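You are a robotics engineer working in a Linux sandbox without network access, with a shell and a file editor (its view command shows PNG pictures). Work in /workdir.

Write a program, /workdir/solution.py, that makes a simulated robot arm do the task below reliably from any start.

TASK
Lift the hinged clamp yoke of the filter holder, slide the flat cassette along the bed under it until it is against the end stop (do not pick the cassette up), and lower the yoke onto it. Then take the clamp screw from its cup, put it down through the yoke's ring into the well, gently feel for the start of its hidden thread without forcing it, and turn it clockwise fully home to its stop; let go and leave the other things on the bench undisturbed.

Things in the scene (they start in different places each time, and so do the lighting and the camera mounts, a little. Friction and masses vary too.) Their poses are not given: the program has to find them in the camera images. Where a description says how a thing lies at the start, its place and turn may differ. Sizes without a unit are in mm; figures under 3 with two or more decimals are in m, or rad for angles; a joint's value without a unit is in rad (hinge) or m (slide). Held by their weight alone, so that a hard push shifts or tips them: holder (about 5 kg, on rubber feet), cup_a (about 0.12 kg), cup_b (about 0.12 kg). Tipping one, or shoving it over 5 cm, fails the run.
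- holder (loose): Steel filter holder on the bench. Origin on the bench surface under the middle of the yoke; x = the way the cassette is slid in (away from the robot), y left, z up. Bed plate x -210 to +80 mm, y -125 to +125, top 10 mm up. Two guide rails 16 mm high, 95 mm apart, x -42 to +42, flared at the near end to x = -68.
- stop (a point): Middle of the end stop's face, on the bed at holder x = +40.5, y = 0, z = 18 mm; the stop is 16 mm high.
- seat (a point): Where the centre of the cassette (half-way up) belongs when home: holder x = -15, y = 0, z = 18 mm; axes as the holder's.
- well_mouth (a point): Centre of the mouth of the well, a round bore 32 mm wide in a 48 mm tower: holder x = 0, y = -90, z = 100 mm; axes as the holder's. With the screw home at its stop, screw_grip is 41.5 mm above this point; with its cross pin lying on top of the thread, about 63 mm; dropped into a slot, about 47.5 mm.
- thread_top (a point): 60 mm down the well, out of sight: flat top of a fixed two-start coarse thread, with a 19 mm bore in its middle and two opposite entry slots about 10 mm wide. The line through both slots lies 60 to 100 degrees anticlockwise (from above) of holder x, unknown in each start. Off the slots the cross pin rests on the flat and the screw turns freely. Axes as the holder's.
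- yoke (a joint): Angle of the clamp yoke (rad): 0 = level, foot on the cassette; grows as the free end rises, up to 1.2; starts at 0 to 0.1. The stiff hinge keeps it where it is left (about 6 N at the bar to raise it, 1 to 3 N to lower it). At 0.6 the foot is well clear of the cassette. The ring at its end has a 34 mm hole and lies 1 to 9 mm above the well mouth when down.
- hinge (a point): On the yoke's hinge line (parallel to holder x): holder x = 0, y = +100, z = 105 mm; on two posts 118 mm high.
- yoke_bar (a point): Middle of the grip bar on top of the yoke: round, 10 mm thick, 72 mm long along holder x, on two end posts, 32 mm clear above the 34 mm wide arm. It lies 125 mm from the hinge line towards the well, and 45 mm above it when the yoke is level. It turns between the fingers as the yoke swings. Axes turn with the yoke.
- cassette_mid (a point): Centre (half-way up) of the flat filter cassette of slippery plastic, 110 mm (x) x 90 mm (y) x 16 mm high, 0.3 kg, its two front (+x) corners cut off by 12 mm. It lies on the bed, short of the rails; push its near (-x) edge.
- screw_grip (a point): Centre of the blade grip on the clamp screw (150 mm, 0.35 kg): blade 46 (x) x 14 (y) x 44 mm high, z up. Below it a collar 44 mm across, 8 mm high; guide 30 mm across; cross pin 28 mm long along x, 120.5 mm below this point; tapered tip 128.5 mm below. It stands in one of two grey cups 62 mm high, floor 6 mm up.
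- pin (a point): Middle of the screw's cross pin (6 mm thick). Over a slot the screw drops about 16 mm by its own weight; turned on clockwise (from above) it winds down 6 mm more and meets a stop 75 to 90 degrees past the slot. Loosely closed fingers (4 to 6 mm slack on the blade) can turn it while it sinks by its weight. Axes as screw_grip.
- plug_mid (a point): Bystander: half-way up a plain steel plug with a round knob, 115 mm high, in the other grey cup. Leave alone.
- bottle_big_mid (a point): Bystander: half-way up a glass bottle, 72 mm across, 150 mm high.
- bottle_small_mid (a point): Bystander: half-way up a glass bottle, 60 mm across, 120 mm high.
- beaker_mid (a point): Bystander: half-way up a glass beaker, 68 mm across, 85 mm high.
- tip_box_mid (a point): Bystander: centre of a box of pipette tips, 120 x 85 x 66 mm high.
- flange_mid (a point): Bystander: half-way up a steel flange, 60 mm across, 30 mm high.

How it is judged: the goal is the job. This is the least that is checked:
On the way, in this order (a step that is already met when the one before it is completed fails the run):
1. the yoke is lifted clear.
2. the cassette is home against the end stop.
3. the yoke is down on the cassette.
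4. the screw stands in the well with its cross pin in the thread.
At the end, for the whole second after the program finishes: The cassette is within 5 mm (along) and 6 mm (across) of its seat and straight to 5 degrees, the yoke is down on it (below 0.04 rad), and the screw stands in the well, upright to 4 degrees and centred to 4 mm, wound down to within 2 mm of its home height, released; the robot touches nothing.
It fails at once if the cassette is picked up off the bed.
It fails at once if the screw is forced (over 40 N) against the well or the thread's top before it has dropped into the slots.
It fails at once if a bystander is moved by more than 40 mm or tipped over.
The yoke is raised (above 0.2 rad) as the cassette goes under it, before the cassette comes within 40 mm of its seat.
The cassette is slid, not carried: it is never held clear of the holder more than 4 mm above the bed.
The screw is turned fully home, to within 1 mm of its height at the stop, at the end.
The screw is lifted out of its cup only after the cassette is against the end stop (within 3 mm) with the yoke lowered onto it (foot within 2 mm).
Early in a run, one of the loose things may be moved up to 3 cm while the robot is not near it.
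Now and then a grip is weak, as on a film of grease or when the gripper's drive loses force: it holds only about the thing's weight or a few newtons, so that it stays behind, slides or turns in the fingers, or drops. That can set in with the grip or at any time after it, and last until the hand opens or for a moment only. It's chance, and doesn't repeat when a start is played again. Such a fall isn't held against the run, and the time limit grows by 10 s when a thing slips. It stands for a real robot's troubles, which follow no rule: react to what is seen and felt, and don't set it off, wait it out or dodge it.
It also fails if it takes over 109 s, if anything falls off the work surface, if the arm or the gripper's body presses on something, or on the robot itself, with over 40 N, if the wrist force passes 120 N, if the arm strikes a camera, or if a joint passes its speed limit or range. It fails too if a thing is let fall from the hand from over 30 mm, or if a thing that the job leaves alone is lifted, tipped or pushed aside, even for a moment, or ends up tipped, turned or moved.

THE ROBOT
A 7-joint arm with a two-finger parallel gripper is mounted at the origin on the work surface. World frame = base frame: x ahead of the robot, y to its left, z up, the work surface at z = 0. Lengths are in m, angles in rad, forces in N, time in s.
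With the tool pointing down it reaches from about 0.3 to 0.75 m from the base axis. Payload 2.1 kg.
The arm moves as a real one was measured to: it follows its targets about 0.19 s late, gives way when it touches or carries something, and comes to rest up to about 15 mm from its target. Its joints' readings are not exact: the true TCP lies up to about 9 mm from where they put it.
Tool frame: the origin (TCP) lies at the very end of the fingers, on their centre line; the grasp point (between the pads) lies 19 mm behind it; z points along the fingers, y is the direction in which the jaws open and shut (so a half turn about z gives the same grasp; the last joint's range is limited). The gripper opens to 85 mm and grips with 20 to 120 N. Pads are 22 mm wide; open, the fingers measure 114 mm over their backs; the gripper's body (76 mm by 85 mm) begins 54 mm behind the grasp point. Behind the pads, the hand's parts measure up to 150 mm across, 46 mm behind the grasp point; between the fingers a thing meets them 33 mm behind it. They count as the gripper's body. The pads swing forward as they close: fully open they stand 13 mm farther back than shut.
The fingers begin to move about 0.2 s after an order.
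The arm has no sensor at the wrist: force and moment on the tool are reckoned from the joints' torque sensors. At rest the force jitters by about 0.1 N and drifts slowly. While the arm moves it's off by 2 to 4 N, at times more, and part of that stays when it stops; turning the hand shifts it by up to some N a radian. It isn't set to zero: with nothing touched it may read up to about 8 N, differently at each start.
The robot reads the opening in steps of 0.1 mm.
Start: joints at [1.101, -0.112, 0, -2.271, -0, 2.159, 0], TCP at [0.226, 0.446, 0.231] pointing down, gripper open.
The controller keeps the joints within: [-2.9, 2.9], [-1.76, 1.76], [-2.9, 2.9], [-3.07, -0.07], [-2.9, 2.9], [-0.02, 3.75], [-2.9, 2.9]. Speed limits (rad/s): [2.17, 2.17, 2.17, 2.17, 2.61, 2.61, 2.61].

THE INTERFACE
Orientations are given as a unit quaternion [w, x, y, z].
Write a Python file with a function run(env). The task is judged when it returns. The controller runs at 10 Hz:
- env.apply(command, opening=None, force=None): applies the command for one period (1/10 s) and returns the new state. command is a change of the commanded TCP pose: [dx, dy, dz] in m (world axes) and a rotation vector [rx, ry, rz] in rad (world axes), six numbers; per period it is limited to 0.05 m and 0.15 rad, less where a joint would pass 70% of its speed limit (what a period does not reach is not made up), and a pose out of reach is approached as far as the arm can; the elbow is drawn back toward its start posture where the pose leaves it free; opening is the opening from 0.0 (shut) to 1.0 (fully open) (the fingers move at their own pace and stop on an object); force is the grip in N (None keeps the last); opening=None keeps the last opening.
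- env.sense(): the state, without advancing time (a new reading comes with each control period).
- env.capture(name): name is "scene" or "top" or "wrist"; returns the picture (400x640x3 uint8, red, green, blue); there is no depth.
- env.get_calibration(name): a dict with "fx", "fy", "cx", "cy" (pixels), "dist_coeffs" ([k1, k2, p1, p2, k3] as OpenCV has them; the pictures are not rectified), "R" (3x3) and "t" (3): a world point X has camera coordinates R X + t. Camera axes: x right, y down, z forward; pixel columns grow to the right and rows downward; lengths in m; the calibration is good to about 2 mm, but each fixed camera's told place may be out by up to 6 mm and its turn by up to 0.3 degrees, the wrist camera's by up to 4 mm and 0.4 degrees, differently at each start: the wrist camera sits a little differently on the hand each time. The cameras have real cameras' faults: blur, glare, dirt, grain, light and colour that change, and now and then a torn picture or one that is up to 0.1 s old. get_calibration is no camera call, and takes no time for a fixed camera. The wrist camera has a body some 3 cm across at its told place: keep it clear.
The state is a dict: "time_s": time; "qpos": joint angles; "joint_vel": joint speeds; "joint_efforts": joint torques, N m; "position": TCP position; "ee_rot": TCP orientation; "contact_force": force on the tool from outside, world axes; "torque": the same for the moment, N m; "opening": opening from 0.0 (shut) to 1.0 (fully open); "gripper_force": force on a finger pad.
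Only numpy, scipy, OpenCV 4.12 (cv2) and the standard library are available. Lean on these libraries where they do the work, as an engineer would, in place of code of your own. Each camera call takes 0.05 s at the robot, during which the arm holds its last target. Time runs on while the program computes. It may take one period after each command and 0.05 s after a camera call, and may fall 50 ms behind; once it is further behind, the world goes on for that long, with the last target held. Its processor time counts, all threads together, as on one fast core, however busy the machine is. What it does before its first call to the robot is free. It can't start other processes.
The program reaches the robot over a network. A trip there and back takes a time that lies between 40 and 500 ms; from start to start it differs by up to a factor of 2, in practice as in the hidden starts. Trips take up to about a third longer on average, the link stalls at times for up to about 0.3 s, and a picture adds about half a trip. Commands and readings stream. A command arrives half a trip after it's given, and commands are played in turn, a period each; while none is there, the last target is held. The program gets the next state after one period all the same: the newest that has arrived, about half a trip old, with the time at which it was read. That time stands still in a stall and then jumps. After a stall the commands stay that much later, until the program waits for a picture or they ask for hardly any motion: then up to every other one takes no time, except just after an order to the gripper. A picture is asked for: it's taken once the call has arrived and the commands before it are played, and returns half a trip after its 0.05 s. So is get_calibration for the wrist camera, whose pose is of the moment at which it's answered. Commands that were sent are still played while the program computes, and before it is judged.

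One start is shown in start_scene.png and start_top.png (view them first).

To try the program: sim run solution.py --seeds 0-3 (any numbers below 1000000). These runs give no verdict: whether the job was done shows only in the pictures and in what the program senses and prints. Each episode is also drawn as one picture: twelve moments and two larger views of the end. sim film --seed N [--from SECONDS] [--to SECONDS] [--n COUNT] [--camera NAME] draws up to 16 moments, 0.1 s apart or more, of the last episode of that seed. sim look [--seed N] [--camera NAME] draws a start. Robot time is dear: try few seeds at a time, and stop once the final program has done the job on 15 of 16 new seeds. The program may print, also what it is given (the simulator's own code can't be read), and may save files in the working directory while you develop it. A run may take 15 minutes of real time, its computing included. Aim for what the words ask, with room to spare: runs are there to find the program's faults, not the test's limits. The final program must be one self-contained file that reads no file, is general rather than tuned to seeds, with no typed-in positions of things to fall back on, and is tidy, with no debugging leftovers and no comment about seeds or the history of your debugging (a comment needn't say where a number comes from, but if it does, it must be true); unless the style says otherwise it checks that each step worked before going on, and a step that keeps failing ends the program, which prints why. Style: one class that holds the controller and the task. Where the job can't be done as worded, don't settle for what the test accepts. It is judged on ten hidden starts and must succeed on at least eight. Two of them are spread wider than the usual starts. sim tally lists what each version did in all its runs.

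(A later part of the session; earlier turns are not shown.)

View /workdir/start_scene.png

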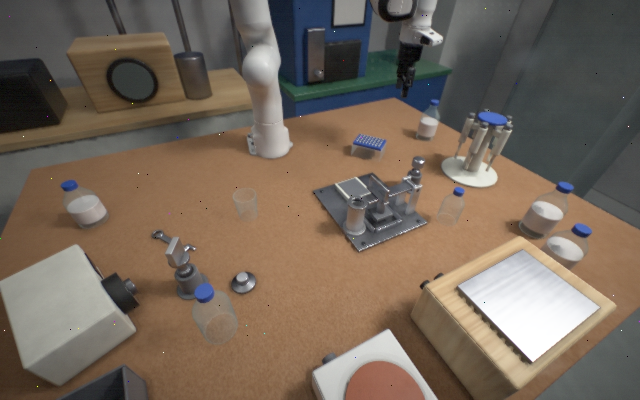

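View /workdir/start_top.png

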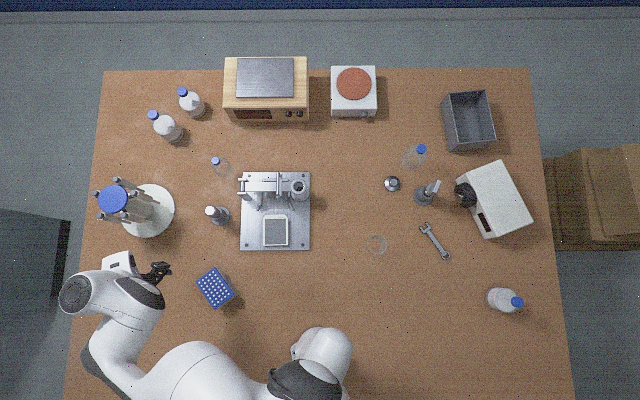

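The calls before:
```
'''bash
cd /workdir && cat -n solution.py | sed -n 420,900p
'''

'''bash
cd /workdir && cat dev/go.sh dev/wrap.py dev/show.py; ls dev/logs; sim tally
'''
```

```text
   420	
   421	def jacobian(frames, point):
   422	    axes = frames[:, :3, 2]
   423	    return np.vstack([np.cross(axes, point - frames[:, :3, 3]).T, axes.T])
   424	
   425	
   426	# ------------------------------------------------------------------ the job
   427	
   428	YOKE_RAISED = 0.80
   429	PUSH_GAP = 0.044                        # two fingers apart keep the cassette straight
   430	LOOSE_GAP = BLADE_THICKNESS + 0.005
   431	GRASP_DEPTH = 0.015                     # of the TCP below the blade's centre
   432	GRIP_ABOVE_RING = GRIP_TO_TIP + 0.020
   433	ENTRY_ANGLE = 108 * DEG                 # of the pin: just anticlockwise of where the slots can be
   434	STOP_TORQUE = 0.45
   435	FIXED = 1e-6                            # spread of a parameter that is not to be fitted
   436	SEEN = 0.35                             # share of a thing's edges that has to be found
   437	ATTEMPTS = 3
   438	
   439	
   440	class FilterClampJob:
   441	    """The arm's controller and the task. A step that keeps failing raises RuntimeError."""
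   442	
   443	    def __init__(self, env):
   444	        self.env = env
   445	        self.wrist_offsets = USUAL_WRIST_OFFSETS
   446	        self.read(env.sense())
   447	        self.sent = self.reported                       # the pose last commanded
   448	        self.goals = deque([self.tool] * (LAG + 3), maxlen=LAG + 3)
   449	        self.trim = np.zeros(6)
   450	        self.load = np.zeros(3)                         # force that the tool is to exert
   451	        self.lens = self.mount = None                   # the wrist camera and its pose in the tool frame
   452	        self.sightings = []                             # of the holder, to estimate the wrist's offsets from
   453	        self.holder = None
   454	        self.yoke = 0.05
   455	        self.cassette = np.array([-0.135, 0.0, 0.0])    # x, y, yaw on the holder
   456	        self.cups = []
   457	        self.in_hand = None                             # the held screw's pose in the tool frame
   458	
   459	    # ---- controller
   460	
   461	    @property
   462	    def goal(self):
   463	        return self.goals[-1]
   464	
   465	    def read(self, state):
   466	        self.state = state
   467	        self.gap = state["opening"] * FULL_GAP
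   468	        frames = joint_frames(state["qpos"])
   469	        self.jacobian = jacobian(frames, state["position"])
   470	        self.velocity = self.jacobian @ state["joint_vel"]
   471	        self.reported = pose(state["position"], Rotation.from_quat(state["ee_rot"], scalar_first=True).as_rotvec())
   472	        self.tool = displaced(self.reported, self.jacobian[:, 4:] @ self.wrist_offsets)
   473	        at_flange = jacobian(frames, frames[-1, :3, 3])
   474	        self.compliance = self.jacobian @ inv(JOINT_STIFFNESS + at_flange.T @ FLANGE_STIFFNESS @ at_flange)
   475	
   476	    def tick(self, goal, servo=ALL, **gripper):
   477	        """One period towards goal. Errors are corrected only along the world axes marked in servo."""
   478	        step = difference(goal, self.goal)
   479	        recent = difference(goal, self.goals[0]) * servo
   480	        excess_speed = self.velocity - difference(self.goals[-LAG - 1], self.goals[-LAG - 2]) / PERIOD
   481	        error = (difference(self.goals[-LAG], self.tool) - LOOK_AHEAD * excess_speed) * servo
   482	        self.goals.append(goal)
   483	        if norm(recent[:3]) > 0.012 or norm(recent[3:5]) > 0.03:    # too fast to tell an error from the lag
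   484	            error[:] = 0
   485	            self.trim *= 1 - 0.05 * servo
   486	        elif abs(recent[5]) > 0.03:
   487	            error[5] = 0
   488	        self.trim = np.clip(self.trim + 0.07 * np.clip(error, -TRIM_LIMIT / 4, TRIM_LIMIT / 4), -TRIM_LIMIT, TRIM_LIMIT)
   489	
   490	        to_joints = np.linalg.pinv(self.jacobian)
   491	        directions = np.clip(to_joints @ (step / 0.0005 + error / 0.0015), -1, 1)
   492	        torque = TORQUE_BIAS + 0.85 * FRICTION * directions + self.jacobian[:3].T @ self.load
   493	        target = displaced(goal @ inv(self.tool) @ self.reported, self.compliance @ torque + self.trim)
   494	        command = difference(target, self.sent)
   495	        command /= max(1, norm(command[:3]) / 0.048, norm(command[3:]) / 0.145,
   496	                       *abs(to_joints @ command) / JOINT_STEP_LIMIT)
   497	        self.sent = displaced(self.sent, command)
   498	        self.read(self.env.apply(command, **gripper))
   499	
   500	    def move(self, *waypoints, speed=0.3, servo=ALL, until=None):
   501	        """Pass through the waypoints with rounded corners. Returns True if until() cut the move short."""
   502	        start, legs, begin = self.goal, [], 0.0
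   503	        last_joint = self.state["qpos"][6]
   504	        for a, b in zip((start, *waypoints), waypoints):
   505	            d = difference(b, a)
   506	            swing = azimuth(b) - azimuth(a)
   507	            if abs(last_joint + swing - d[5]) > np.pi:      # the last joint has to go the long way round
   508	                d[3:] *= 1 - 2 * np.pi / norm(d[3:])
   509	            last_joint += swing - d[5]
   510	            angle = max(norm(d[3:]), abs(swing - d[5]))
   511	            duration = max(1.5 * norm(d[:3]) / speed, 1.5 * angle / 1.3, np.sqrt(5 * norm(d[:3])), 2 * PERIOD)
   512	            legs.append((d, begin, duration))
   513	            begin += 0.7 * duration
   514	        for t in np.arange(PERIOD, max(begin + duration for _, begin, duration in legs) + PERIOD, PERIOD):
   515	            goal = start
   516	            for d, begin, duration in legs:
   517	                goal = displaced(goal, d * ease((t - begin) / duration))
   518	            self.tick(goal, servo)
   519	            if until and until():
   520	                return True
   521	        return False
   522	
   523	    def hold(self, seconds, servo=NONE):
   524	        for _ in range(round(seconds / PERIOD)):
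   525	            self.tick(self.goal, servo)
   526	
   527	    def speed(self):
   528	        return norm(self.velocity * (1, 1, 1, 0.2, 0.2, 0.1))
   529	
   530	    def come_to_rest(self):
   531	        quiet = 0
   532	        for n in range(20):
   533	            self.tick(self.goal, NONE)
   534	            quiet = quiet + 1 if self.speed() < 0.005 else 0
   535	            if n >= LAG - 1 and quiet >= 2:
   536	                return
   537	
   538	    def settle(self, tolerance, timeout, lever=0.0):
   539	        """Servo until the point that lies lever beyond the TCP rests within tolerance of its goal."""
   540	        for n in range(round(timeout / PERIOD)):
   541	            self.tick(self.goal)
   542	            error = norm(difference(self.goal @ shift(z=lever), self.tool @ shift(z=lever))[:3])
   543	            if n >= LAG - 1 and self.speed() < 0.006 and error < tolerance:
   544	                return
   545	
   546	    def order_gap(self, gap, force=None):
   547	        self.tick(self.goal, NONE, opening=gap / FULL_GAP, force=force)
   548	
   549	    def set_gap(self, gap, force=None):
   550	        """Order the fingers to a gap and wait until they reach it or are stopped."""
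   551	        self.order_gap(gap, force)
   552	        start = self.gap
   553	        for n in range(20):
   554	            last, read_at = self.gap, self.state["time_s"]
   555	            self.tick(self.goal, NONE)
   556	            stopped = self.state["time_s"] > read_at + PERIOD / 2 and abs(self.gap - last) < 0.3 * MM
   557	            if abs(self.gap - gap) < 0.7 * MM or (stopped and (abs(self.gap - start) > MM or n > 9)):
   558	                return
   559	
   560	    def holds(self, thickness):
   561	        return abs(self.gap - thickness) < 3 * MM
   562	
   563	    # ---- seeing
   564	
   565	    def fixed_view(self, name):
   566	        lens = self.env.get_calibration(name)
   567	        return make_view(self.env.capture(name), lens, camera_pose(lens))
   568	
   569	    def wrist_view(self):
   570	        self.come_to_rest()
   571	        picture = self.env.capture("wrist")
   572	        self.read(self.env.sense())
   573	        return make_view(picture, self.lens, self.tool @ self.mount, WRIST_LENS_FRINGE)
   574	
   575	    def hand(self):
   576	        return fingers(round(self.gap / MM)), self.tool
   577	
   578	    def calibrate_wrist_camera(self):
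   579	        """Correct the camera's told place on the hand by where it sees the open fingertips."""
   580	        def scene(x):
   581	            return [(FINGERTIPS, self.tool @ pose(x[:3], x[3:]))]
   582	
   583	        self.lens = self.env.get_calibration("wrist")
   584	        self.mount = inv(self.reported) @ camera_pose(self.lens)
   585	        grid = {0: span(8 * MM, MM / 2), 1: span(8 * MM, MM / 2), 2: span(8 * MM, MM)}
   586	        for _ in range(ATTEMPTS):
   587	            view = self.wrist_view()
   588	            x, _ = search(view, scene, np.zeros(6), grid, (0,))
   589	            x, seen = refine(view, scene, x, [4 * MM] * 3 + [0.2 * DEG] * 3, (0,))
   590	            if seen[0] > 0.55:
   591	                self.mount = inv(pose(x[:3], x[3:])) @ self.mount
   592	                return
   593	        raise RuntimeError("the wrist camera does not see the fingertips")
   594	
   595	    def survey(self):
   596	        """Find the holder and the cups with the fixed cameras."""
   597	        for _ in range(ATTEMPTS):
   598	            top = self.fixed_view("top")
   599	            self.holder, score = spot_holder(top)
   600	            if score > 0.5:
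   601	                self.cups = spot_cups(top, self.fixed_view("scene"))
   602	                return
   603	        raise RuntimeError("the holder is not in the top camera's picture")
   604	
   605	    def look_at_holder(self, reach=7 * MM, yoke_angles=(), cassette_places=(), screw=None, view=None):
   606	        """Update the holder, the yoke and the cassette from a wrist picture, and return the view.
   607	
   608	        The holder is sought within reach of its last place, the yoke about each of yoke_angles and the
   609	        cassette about each x of cassette_places; without these they are taken to lie on it as before.
   610	        screw is the pose of the screw, if that is in the way.
   611	        """
   612	        def scene(x):
   613	            holder = self.holder @ pose(x[:3], x[3:6])
   614	            return [(HOLDER, holder), (YOKE, holder @ yoke_pose(x[6])), (CASSETTE, holder @ cassette_pose(*x[7:])),
   615	                    self.hand(), *([] if screw is None else [(SCREW, screw)])]
   616	
   617	        tilt = 0.5 * DEG if len(self.sightings) < 2 else 0.2 * DEG
   618	        needed = [True, len(yoke_angles) > 0, len(cassette_places) > 0]
   619	        for _ in range(ATTEMPTS):
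   620	            view = view or self.wrist_view()
   621	            x = np.r_[np.zeros(6), self.yoke, self.cassette]
   622	            spread = [5 * MM, 5 * MM, 5 * MM, tilt, tilt, DEG, FIXED, FIXED, FIXED, FIXED]
   623	            area = span(reach, max(MM, reach / 30))
   624	            x, _ = search(view, scene, x, {0: area, 1: area, 5: span(1.5 * reach, 0.015)}, (0,))
   625	            x, _ = refine(view, scene, x, spread, (0,), (4, 2))
   626	            if len(yoke_angles):
   627	                grid = {6: span(0.06, 0.004), **dict.fromkeys((3, 4), span(2 * tilt, tilt / 2))}
   628	                x, _ = best(search(view, scene, np.r_[x[:6], a, x[7:]], grid, (0, 1)) for a in yoke_angles)
   629	                spread[6] = 0.03
   630	            if len(cassette_places):
   631	                grid = {7: span(20 * MM, MM), 8: span(18 * MM, MM), 9: span(10.5 * DEG, 1.5 * DEG)}
   632	                x, _ = best(search(view, scene, np.r_[x[:7], place, 0, 0], grid, (2,)) for place in cassette_places)
   633	                spread[7:] = 4 * MM, 4 * MM, 3 * DEG
   634	            x, seen = refine(view, scene, x, spread, (0, 1, 2))
   635	            if seen[0] > 1.4 * SEEN and seen[needed].min() > SEEN:
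   636	                self.holder, self.yoke, self.cassette = scene(x)[0][1], x[6], x[7:]
   637	                if screw is None:
   638	                    self.estimate_wrist_offsets(moved=norm(x[:2]) > 8 * MM)
   639	                return view
   640	            reach, view = max(reach, 45 * MM), None
   641	        raise RuntimeError(f"the wrist camera cannot make out the holder, yoke and cassette: {seen.round(2)}")
   642	
   643	    def estimate_wrist_offsets(self, moved):
   644	        """Choose the wrist joints' offsets so that the holder is level and in one place in all its pictures."""
   645	        centre = shift(z=0.05)
   646	        if moved:
   647	            self.sightings = []
   648	        self.sightings.append((self.reported, self.jacobian[:, 4:], inv(self.tool) @ self.holder @ centre))
   649	
   650	        def misfit(z):
   651	            level = pose(z[3:6], (0, 0, z[6]))
   652	            errors = [difference(displaced(reported, J @ z[:3]) @ seen, level) for reported, J, seen in self.sightings]
   653	            return np.r_[np.ravel(np.divide(errors, [0.6 * MM] * 3 + [0.3 * DEG] * 3)),
   654	                         (z[:3] - USUAL_WRIST_OFFSETS) / (0.5 * DEG)]
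   655	
   656	        guess = np.r_[self.wrist_offsets, (self.holder @ centre)[:3, 3], heading(self.holder)]
   657	        self.wrist_offsets = least_squares(misfit, guess, loss="soft_l1", max_nfev=4).x[:3]
   658	        before = self.tool
   659	        self.read(self.state)
   660	        change = self.tool @ inv(before)
   661	        self.goals.extend([change @ goal for goal in self.goals])
   662	        holder = change @ self.holder @ centre
   663	        self.holder = pose(holder[:3, 3], (0, 0, heading(holder))) @ inv(centre)
   664	
   665	    def look_at_cup(self, cup, reach, yaws):
   666	        """Poses of the cup within reach of cup and of the screw in it, or None if no screw is seen there."""
   667	        def scene(x, thing=SCREW, height=GRIP_TO_TIP):
   668	            base = cup @ pose(x[:3], (x[6], x[7], 0))
   669	            leaning = base @ pose((0, 0, CUP_FLOOR), (x[3], x[4], 0))
   670	            return [(CUP, base), (thing, leaning @ pose((0, 0, height), (0, 0, x[5]))), self.hand()]
   671	
   672	        area = dict.fromkeys((0, 1), span(reach, 1.2 * MM))
   673	        lean = dict.fromkeys((3, 4), span(3 * DEG, 0.4 * DEG))
   674	        for _ in range(2):
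   675	            view = self.wrist_view()
   676	            x, _ = search(view, scene, np.zeros(8), area, (0,))
   677	            x, _ = refine(view, scene, x, [5 * MM, 5 * MM, 2 * MM] + [FIXED] * 5, (0,), (3, 2))
   678	            _, as_plug = search(view, lambda x: scene(x, PLUG, -CUP_FLOOR), x, lean, (1,))
   679	            x, as_screw = best(search(view, scene, np.r_[x[:5], yaw, 0, 0], {**lean, 5: span(8 * DEG, 2 * DEG)}, (1,))
   680	                               for yaw in yaws)
   681	            x, seen = refine(view, scene, x, [5 * MM, 5 * MM, 2 * MM, DEG, DEG, 5 * DEG, 0.2 * DEG, 0.2 * DEG], (0, 1))
   682	            if seen.min() > SEEN and as_screw > 0.8 * as_plug:
   683	                return scene(x)[0][1], scene(x)[1][1]
   684	        return None
   685	
   686	    def look_at_held_screw(self, *around):
   687	        """Update where the screw sits in the fingers; returns the view, or None if it is not seen there."""
   688	        def scene(x):
   689	            return [(SCREW, self.tool @ self.in_hand @ pose(x[:3], x[3:])), self.hand(), *around]
   690	
   691	        spread = np.array([0.4 * MM, 0.4 * MM, 0.4 * MM, 0.25 * DEG, 0.25 * DEG, 0.5 * DEG])
   692	        grid = {0: span(3 * MM, MM / 2), 2: span(3 * MM, MM), 4: span(5 * DEG, DEG / 2)}
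   693	        for _ in range(2):
   694	            view = self.wrist_view()
   695	            x, seen = refine(view, scene, np.zeros(6), spread, (0,), (3, 2, 2))
   696	            slid, _ = best(search(view, scene, np.r_[0, 0, z, 0, 0, 0], grid, (0,)) for z in np.arange(6, -34, -6) * MM)
   697	            slid, seen_slid = refine(view, scene, slid, spread * (3, 1, 4, 1, 3, 1), (0,), (3, 2, 2))
   698	            if seen_slid[0] > seen[0] + 0.1:
   699	                x, seen = slid, seen_slid
   700	            if seen[0] > SEEN and self.holds(BLADE_THICKNESS):
   701	                self.in_hand = self.in_hand @ pose(x[:3], x[3:])
   702	                return view
   703	        return None
   704	
   705	    def look_into_well(self, angle, offsets):
   706	        """From above, the height and angle of the screw in the well (sought at angle + offsets), or None."""
   707	        def scene(x):
   708	            screw = self.holder @ WELL_MOUTH @ pose(x[:3], (x[3], x[4], 0)) @ turn(z=x[5])
   709	            return [(SCREW, screw), (YOKE, self.holder @ yoke_pose(self.yoke)), (HOLDER, self.holder), self.hand()]
   710	
   711	        self.move(self.turning_pose(angle, GRIP_ON_THREAD + 0.055) @ shift(-0.005))
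   712	        grid = {0: span(2 * MM, MM / 2), 1: span(2 * MM, MM / 2), 2: span(3 * MM, MM), 5: span(10 * DEG, 2 * DEG)}
   713	        for _ in range(2):
   714	            view = self.look_at_holder(screw=self.in_well(GRIP_HOME, angle))
   715	            x, _ = best(search(view, scene, np.r_[0, 0, z, 0, 0, angle + offset], grid, (0,))
   716	                        for z in np.arange(GRIP_HOME, 0.068, 0.007) for offset in offsets)
   717	            x, seen = refine(view, scene, x, [MM, MM, 3 * MM, 0.7 * DEG, 0.7 * DEG, 5 * DEG], (0,))
   718	            if seen[0] > SEEN:
   719	                return x[2], x[5]
   720	        return None
   721	
   722	    # ---- the yoke
   723	
   724	    def over_holder(self, x, y, z, lean=0.0):
   725	        """Tool pose at this place on the holder, fingers down, the hand leaning back by lean."""
   726	        return self.holder @ pose((x, y, z), (0, -lean, 0)) @ DOWN
   727	
   728	    def at_bar(self, angle, above=0.0):
   729	        return self.over_holder(*transform(yoke_pose(angle), BAR) + (0, 0, above - 0.014))
   730	
   731	    def yoke_viewpoint(self):
   732	        _, y, z = transform(yoke_pose(self.yoke), BAR)
   733	        return self.over_holder(-0.025, y - 0.020 * self.yoke, z + 0.058)
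   734	
   735	    def swing_yoke(self, angle, pull):
   736	        """Take the bar, swing the yoke to angle with a pull along its arc, let go and see where it is."""
   737	        self.move(self.at_bar(self.yoke, 0.035), self.at_bar(self.yoke), speed=0.2)
   738	        self.settle(3 * MM, 0.8)
   739	        self.set_gap(0, force=30)
   740	        if self.holds(BAR_THICKNESS):
   741	            start, steps = self.yoke, 18
   742	            for n in range(1, steps + 1):
   743	                now = start + (angle - start) * ease(n / steps)
   744	                tangent = np.cross((-1, 0, 0), yoke_pose(now)[:3, :3] @ BAR)
   745	                self.load = self.holder[:3, :3] @ tangent / norm(tangent) * pull * min(1, n / 3)
   746	                self.tick(self.at_bar(now), NONE)
   747	            self.hold(0.5)
   748	            self.load, self.yoke = np.zeros(3), max(angle, 0)
   749	            self.move(self.at_bar(self.yoke), servo=NONE)
   750	        self.set_gap(0.032)
   751	        self.move(self.at_bar(self.yoke, 0.045), self.yoke_viewpoint())
   752	        self.look_at_holder(yoke_angles=np.arange(0, 1.05, 0.11))
   753	
   754	    def raise_yoke(self):
   755	        self.order_gap(0.036)
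   756	        self.move(self.over_holder(-0.035, -0.020, 0.285), speed=0.4)
   757	        self.look_at_holder(50 * MM, yoke_angles=[0.05], cassette_places=[-0.150, -0.120])
   758	        self.move(self.at_bar(self.yoke, 0.055) @ shift(-0.010))
   759	        self.look_at_holder(45 * MM, yoke_angles=[self.yoke])
   760	        for _ in range(ATTEMPTS):
   761	            self.swing_yoke(YOKE_RAISED, pull=6.0)
   762	            if self.yoke > 0.65:
   763	                return
   764	        raise RuntimeError(f"the yoke will not stay up: it is at {self.yoke:.2f} rad")
   765	
   766	    def lower_yoke(self):
   767	        for _ in range(ATTEMPTS):
   768	            self.swing_yoke(-0.03, pull=-4.0)
   769	            if self.yoke < 0.015:
   770	                return
   771	        raise RuntimeError(f"the yoke will not go down: it is at {self.yoke:.3f} rad")
   772	
   773	    # ---- the cassette
   774	
   775	    def behind_cassette(self, x, y, yaw, height=0.0):
   776	        """Tool pose that touches the near edge of a cassette at this place.
   777	
   778	        The hand leans back from the raised yoke, and forward where the arm is too folded to be upright.
   779	        """
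   780	        edge = self.holder @ cassette_pose(x, y, yaw) @ shift(-0.066, 0, height - 0.001 - pad_setback(PUSH_GAP))
   781	        lean = np.interp(x, (-0.125, -0.035), (0, 12 * DEG))
   782	        return edge @ turn(y=-min(lean, (norm(edge[:2, 3]) - 0.325) / 0.28)) @ DOWN
   783	
   784	    def push_cassette(self):
   785	        """Push the cassette from where it lies to the end stop, straightening it on the way."""
   786	        x, y, yaw = self.cassette
   787	        start = x - 0.012
   788	        self.move(self.behind_cassette(start, y, yaw / 2, 0.035))
   789	        self.move(self.behind_cassette(start, y, yaw / 2), speed=0.08)
   790	        self.settle(2 * MM, 1.0)
   791	        steps = max(10, round((SEAT_X - start) / 0.0045))
   792	        for n in range(1, steps + 1):
   793	            now = start + (SEAT_X + 0.002 - start) * (ease(n / steps) + n / steps) / 2
   794	            askew = 1 - ease((now - x) / 0.035)
   795	            self.load = self.holder[:3, 0] * 1.5 * ease((now - x) / 0.01)
   796	            self.tick(self.behind_cassette(now, y * askew, yaw / 2 * askew), NONE)
   797	        self.load = self.holder[:3, 0] * 6.0
   798	        self.hold(0.8)
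   799	        self.load, self.cassette = np.zeros(3), np.array([SEAT_X, 0, 0])
   800	        self.move(self.behind_cassette(SEAT_X - 0.020, 0, 0, 0.005), servo=NONE)
   801	
   802	    def slide_cassette(self):
   803	        clear_of_yoke = (-0.130, 0, 0.285, 6 * DEG)
   804	        for _ in range(ATTEMPTS):
   805	            self.order_gap(PUSH_GAP)
   806	            x, y, _ = self.cassette
   807	            if x < -0.105:
   808	                self.move(self.over_holder(x - 0.010, y, 0.270), self.over_holder(x - 0.025, y, 0.155))
   809	                self.look_at_holder(cassette_places=[x])
   810	            else:
   811	                self.move(self.over_holder(*clear_of_yoke))
   812	            self.push_cassette()
   813	            self.order_gap(0.032)
   814	            self.move(self.over_holder(*clear_of_yoke), self.yoke_viewpoint())
   815	            self.look_at_holder(yoke_angles=[self.yoke], cassette_places=[SEAT_X, -0.050, -0.085, -0.120])
   816	            if abs(self.cassette[0] - SEAT_X) < 2 * MM:
   817	                return
   818	        raise RuntimeError(f"the cassette stops {(SEAT_X - self.cassette[0]) / MM:.0f} mm short of the end stop")
   819	
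   820	    # ---- the screw
   821	
   822	    def facing_for_grasp(self, screw):
   823	        """The pose, turned half round if that suits the last joint and the way to the well better."""
   824	        lowest = min(heading(self.holder) - 36 * DEG, azimuth(screw) - 35 * DEG)
   825	        yaw = lowest + (heading(screw) - lowest) % np.pi
   826	        return screw if np.cos(yaw - heading(screw)) > 0 else screw @ turn(z=np.pi)
   827	
   828	    def find_screw(self):
   829	        """Look into the cups until one holds the screw; returns the poses of both."""
   830	        self.order_gap(0.045)
   831	        for cup in self.cups[:3]:
   832	            cup = self.facing_for_grasp(cup)
   833	            self.move(shift(z=max(0, 0.225 - self.goal[2, 3])) @ self.goal, cup @ shift(-0.025, 0, 0.240) @ DOWN,
   834	                      speed=0.4)
   835	            found = self.look_at_cup(cup, 48 * MM, np.arange(0, 180, 15) * DEG)
   836	            if found:
   837	                self.cups = [found[0]]
   838	                return found
   839	        raise RuntimeError("no cup holds the screw")
   840	
   841	    def pick_screw(self):
   842	        """Take the screw by its blade and make sure that it comes up with the hand."""
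   843	        cup, screw = self.find_screw()
   844	        screw = self.facing_for_grasp(screw)
   845	        for _ in range(ATTEMPTS):
   846	            cup = pose(cup[:3, 3], (0, 0, heading(screw)))
   847	            self.move(cup @ shift(-0.010, 0, 0.185) @ DOWN)
   848	            found = self.look_at_cup(cup, 10 * MM, span(15 * DEG, 15 * DEG))
   849	            if not found:
   850	                raise RuntimeError("the screw is no longer seen in its cup")
   851	            cup, screw = found
   852	            grasp = screw @ shift(z=-GRASP_DEPTH) @ DOWN
   853	            self.move(grasp @ shift(z=-0.045), grasp, speed=0.12)
   854	            self.settle(MM, 1.5)
   855	            self.set_gap(0, force=100)
   856	            if self.holds(BLADE_THICKNESS):
   857	                x, _, depth, _, pitch, _ = difference(inv(self.tool) @ screw, DOWN)
   858	                self.in_hand = pose((x, 0, depth), (0, pitch, 0)) @ DOWN    # the pads square up the rest
   859	                self.load = np.array([0, 0, SCREW_WEIGHT])
   860	                self.move(shift(z=0.020) @ grasp, speed=0.06)
   861	                if self.look_at_held_screw((CUP, cup)) and self.in_hand[2, 3] < depth + 4 * MM:
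   862	                    return
   863	                self.load = np.zeros(3)
   864	                self.move(grasp @ shift(z=depth - self.in_hand[2, 3]), speed=0.06, servo=NONE)
   865	            self.set_gap(0.045)
   866	            self.move(shift(z=0.045) @ self.goal)
   867	        raise RuntimeError("the screw keeps slipping out of the fingers")
   868	
   869	    def in_well(self, height, angle):
   870	        """Pose of the screw on the well's axis, its blade's centre this high above the mouth."""
   871	        return self.holder @ WELL_MOUTH @ pose((0, 0, height), (0, 0, angle))
   872	
   873	    def turning_pose(self, angle, height=GRIP_ON_THREAD):
   874	        return self.in_well(height - GRASP_DEPTH, angle) @ DOWN
   875	
   876	    def farthest_angle(self):
   877	        """The most anticlockwise angle on the holder that the hand can take at the well."""
   878	        return azimuth(self.holder @ WELL_MOUTH) + LAST_JOINT_REACH - heading(self.holder)
   879	
   880	    def dropped(self):
   881	        return not self.holds(BLADE_THICKNESS)
   882	
   883	    def carry_screw(self, angle):
   884	        """Bring the screw over the other things to just above the ring. Returns whether it is still held."""
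   885	        to_tool = inv(self.in_hand)
   886	        above_well = self.in_well(GRIP_TO_TIP + 0.075, angle) @ to_tool
   887	        return not self.move(shift(z=0.050) @ self.goal, shift(z=above_well[2, 3] - self.goal[2, 3]) @ self.goal,
   888	                             above_well, self.in_well(GRIP_ABOVE_RING, angle) @ to_tool, until=self.dropped)
   889	
   890	    def insert_screw(self, angle):
   891	        """Put the screw down the well until its pin lies on the thread. Returns whether it is still held."""
   892	        def blocked():
   893	            return self.state["contact_force"][2] - hanging > 7.0 or self.dropped()
   894	
   895	        for _ in range(ATTEMPTS):
   896	            view = self.look_at_held_screw()
   897	            if not view:
   898	                return False
   899	            self.look_at_holder(screw=self.tool @ self.in_hand, view=view)
   900	            to_tool = inv(self.in_hand)
```

```text
#!/bin/bash
cd /workdir; cat solution.py dev/wrap.py > dev/rec.py; sim run dev/rec.py --seeds $1 | grep -v "drawn\|printed:"

# ---- dev recorder (appended to solution.py)
import pickle as _pk, time as _tm, traceback as _tb, sys as _sys
_L=dict(log=[],pics=[],fits=[],ev=[]);_J=[None];_refine=refine
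def _t(): return _J[0].state['time_s']
def refine(view,scene,x,spread,parts,*a):
    r=_refine(view,scene,x,spread,parts,*a);who=_sys._getframe(1).f_code.co_name+'<'+_sys._getframe(2).f_code.co_name
    if not a or 'held' in who:
        e=visible_edges(view,scene,r[0],parts)
        _L['fits'].append(dict(t=_t(),pic=len(_L['pics'])-1,who=who,x=r[0],seen=r[1],pix=e.pixels,own=e.owners,cam=view.camera,poses=[T for _,T in scene(r[0])]))
    return r
class _Env:
    def __init__(s,e):s.e=e
    def sense(s):return s.e.sense()
    def get_calibration(s,n):
        c=s.e.get_calibration(n);_L['cal_'+n]=c;return c
    def capture(s,n):
        im=s.e.capture(n);j=_J[0]
        _L['pics'].append(dict(cam=n,im=im,s=s.e.sense(),i=len(_L['log']),st={k:(list(v) if isinstance(v,list) else v) for k,v in vars(j).items() if k in('holder','yoke','cassette','mount','wrist_offsets','in_hand','cups','sightings')}));return im
    def apply(s,c,**k):
        st=s.e.apply(c,**k);j=_J[0];f=_sys._getframe(2);w=[]
        while f and f.f_code.co_name!='run': w.append(f.f_code.co_name);f=f.f_back
        _L['log'].append(dict(s=st,goal=j.goal,sent=j.sent,tool=j.tool,trim=j.trim.copy(),k=k,who='<'.join(w),holder=j.holder,off=j.wrist_offsets,load=j.load));return st
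def run(env):
    j=FilterClampJob(_Env(env));_J[0]=j
    try: j.run();_L['res']='OK'
    except RuntimeError as e: _L['res']='Stopped: %s'%e
    except Exception: _L['res']=_tb.format_exc()
    finally:
        _L['end']={n:env.capture(n) for n in ()}
        h=_L['pics'][1]['im'] if len(_L['pics'])>1 else 0
        name='/workdir/dev/logs/r_%d_%04d.pkl'%(_tm.time()%1e6,abs(_L['cal_top']['t'][0])*1e5%1e4)
        _pk.dump(_L,open(name,'wb'));print(_L.get('res'),name,'t=%.1f'%_t())
import sys;sys.path.insert(0,'/workdir')
from solution import *
inverse=inv;FLANGE_TO_TCP=shift(z=.1734)
import pickle,glob,os
np.set_printoptions(precision=1,suppress=True,linewidth=220)
def load(k):
    f=sorted(glob.glob('/workdir/dev/logs/r_*%s*'%k),key=os.path.getmtime)[-1];return pickle.load(open(f,'rb'))
def tile(T,n):
    T=list(T)
    while len(T)%n:T.append(T[0]*0)
    return np.vstack([np.hstack(T[i:i+n]) for i in range(0,len(T),n)])
def overlay(im,pix,own,f,txt=''):
    im=cv2.resize((255*(im[...,::-1]/255.)**.8).astype(np.uint8),None,fx=f,fy=f,interpolation=cv2.INTER_CUBIC)
    for p,o in zip(pix,own):
        cv2.circle(im,tuple(np.rint(((p+.5)*f-.5)*16).astype(int)),16 if f>1.2 else 9,[(0,0,255),(0,200,0),(255,0,0),(255,0,255),(0,255,255)][o%5],-1,cv2.LINE_AA,4)
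    cv2.putText(im,txt,(4,14),0,.5,(255,0,0),1);return im
def pics(L,sel=None,f=.8,n=4,out='a'):
    T=[];F={}
    for q in L['fits']:
        o=F.setdefault(q['pic'],dict(pix=[],own=[],n=0));o['pix']+=list(q['pix']);o['own']+=list(q['own']+3*o['n']);o['n']+=1
    for i,p in enumerate(L['pics']):
        if (sel is None and p['cam']!='wrist') or (sel and i not in sel and i-len(L['pics']) not in sel):continue
        q=F.get(i,dict(pix=[],own=[]));T.append(overlay(p['im'],q['pix'],q['own'],f,'%d t=%.1f'%(i,p['s']['time_s'])))
    cv2.imwrite('/workdir/dev/%s.png'%out,tile(T,n))
def fits(L):
    for q in L['fits']:print('%5.1f'%q['t'],q['pic'],q['who'],q['x']*1e3,np.round(q['seen']*100).astype(int))
def trace(L,t0,t1,step=1):
    G=L['log']
    for i,l in enumerate(G):
        s=l['s']
        if t0<=s['time_s']<=t1 and i%step==0:
            rep=pose(s['position'],Rotation.from_quat(s['ee_rot'],scalar_first=True).as_rotvec());tool=displaced(rep,jacobian(joint_frames(s['qpos']),s['position'])[:,4:]@l['off'])
            Hi=inverse(l['holder']);g=Hi@l['goal'];e=difference(Hi@tool,Hi@G[max(i-4,0)]['goal'])
            print('%5.2f'%s['time_s'],g[:3,3]*1e3,'%.0f'%(heading(g)/DEG),'e',e[:3]*1e3,e[3:]/DEG,'F',Hi[:3,:3]@s['contact_force'],'Mz %.2f gap %.1f gf %.0f'%(s['torque'][2],s['opening']*85,s['gripper_force']),l['who'][:28])
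def phases(L):
    last=None;out=[]
    for l in L['log']:
        w=l['who'].split('<')[-1]
        if w!=last:out.append('%s@%.1f'%(w,l['s']['time_s']));last=w
    print(' '.join(out))
def brief(L):
    G=L['log'];F=L['fits'];print(L['res'],'t=%.1f'%G[-1]['s']['time_s'],'holder',G[-1]['holder'][:3,3]*1e3,'%.0f'%(heading(G[-1]['holder'])/DEG),'off',np.round(G[-1]['off']/DEG*100).astype(int),'npics',len(L['pics']))
    print('   holder seen',' '.join('/'.join('%.0f'%(v*100) for v in q['seen']) for q in F if 'at_holder' in q['who'].split('<')[0]))
    print('   holder dx  ',' '.join('%.1f'%(norm(q['x'][:3])*1e3) for q in F if 'at_holder' in q['who'].split('<')[0]),'| yoke',' '.join('%.3f'%q['x'][6] for q in F if 'swing' in q['who']),'| cass',[np.round(q['x'][7:]*1e3,1).tolist() for q in F if 'slide' in q['who']])
    print('   cup',[np.round(q['seen']*100).astype(int).tolist() for q in F if 'at_cup' in q['who']],'held',['%.0f:%.0f'%(q['seen'][0]*100,q['x'][2]*1e3) for q in F if 'held' in q['who']],'well',[(round(q['x'][2]*1e3,1).item(),round(q['x'][5]/DEG),round(q['seen'][0]*100)) for q in F if q['who'].startswith('look_into')])
    I=[l for l in G if 'insert_screw' in l['who']];W=[l for l in G if 'turn_to_stop' in l['who']]
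    if I and W:
        f=np.array([l['s']['contact_force'] for l in I]);m=np.array([l['s']['torque'][2] for l in W])
        print('   insert dF',np.ptp(f,axis=0),'n',len(I),'Mz max %.2f end %.2f'%(m.max(),m[-1]),'hand %.0f'%(heading(inv(W[-1]['holder'])@W[-1]['tool'])/DEG),'q4min %.2f q7 %.2f..%.2f'%(min(l['s']['qpos'][3] for l in G),min(l['s']['qpos'][6] for l in G),max(l['s']['qpos'][6] for l in G)))
def last(n):
    for f in sorted(glob.glob('/workdir/dev/logs/r_*'),key=os.path.getmtime)[-n:]:
        print(f[-15:-4],end=' ');brief(pickle.load(open(f,'rb')))
if __name__=='__main__':
    L=load(sys.argv[1]);exec(sys.argv[2])
bl.pkl
p1_0.556.pkl
p1_0.581.pkl
p2_0.581.pkl
p3_0.581.pkl
r_221089_1711.pkl
r_221362_1711.pkl
r_221504_4111.pkl
r_221505_6032.pkl
r_221508_0348.pkl
r_221529_2958.pkl
r_222000_5396.pkl
r_222006_4120.pkl
r_222020_6555.pkl
r_222043_2333.pkl
r_222103_0117.pkl
r_222109_4880.pkl
r_222126_0646.pkl
r_222151_3282.pkl
version 1, dev/probe0.py: 1 runs, on seeds 0; peak wrist force 0 N, highest fall 0 mm, largest shift of a thing to be left alone 0 mm
version 2, dev/probe0.py: 11 runs, on seeds 1-11; peak wrist force 0 N, highest fall 0 mm, largest shift of a thing to be left alone 0 mm
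version 3, dev/probe1.py: 2 runs, on seeds 0,3; peak wrist force 2 N, highest fall 0 mm, largest shift of a thing to be left alone 0 mm
version 4, dev/probe2.py: 1 runs, on seeds 3; peak wrist force 1 N, highest fall 0 mm, largest shift of a thing to be left alone 0 mm
version 5, dev/probe2.py: 1 runs, on seeds 3; peak wrist force 2 N, highest fall 0 mm, largest shift of a thing to be left alone 0 mm
version 6, dev/rec.py: 1 runs, on seeds 3; peak wrist force 9 N, highest fall 0 mm, largest shift of a thing to be left alone 0 mm
version 7, dev/rec.py: 5 runs, on seeds 0-4; peak wrist force 10 N, highest fall 8 mm, largest shift of a thing to be left alone 1 mm
version 8, dev/rec.py: 8 runs, on seeds 5-12; peak wrist force 21 N, highest fall 148 mm, largest shift of a thing to be left alone 2 mm
The program as it stands hasn't run.
```

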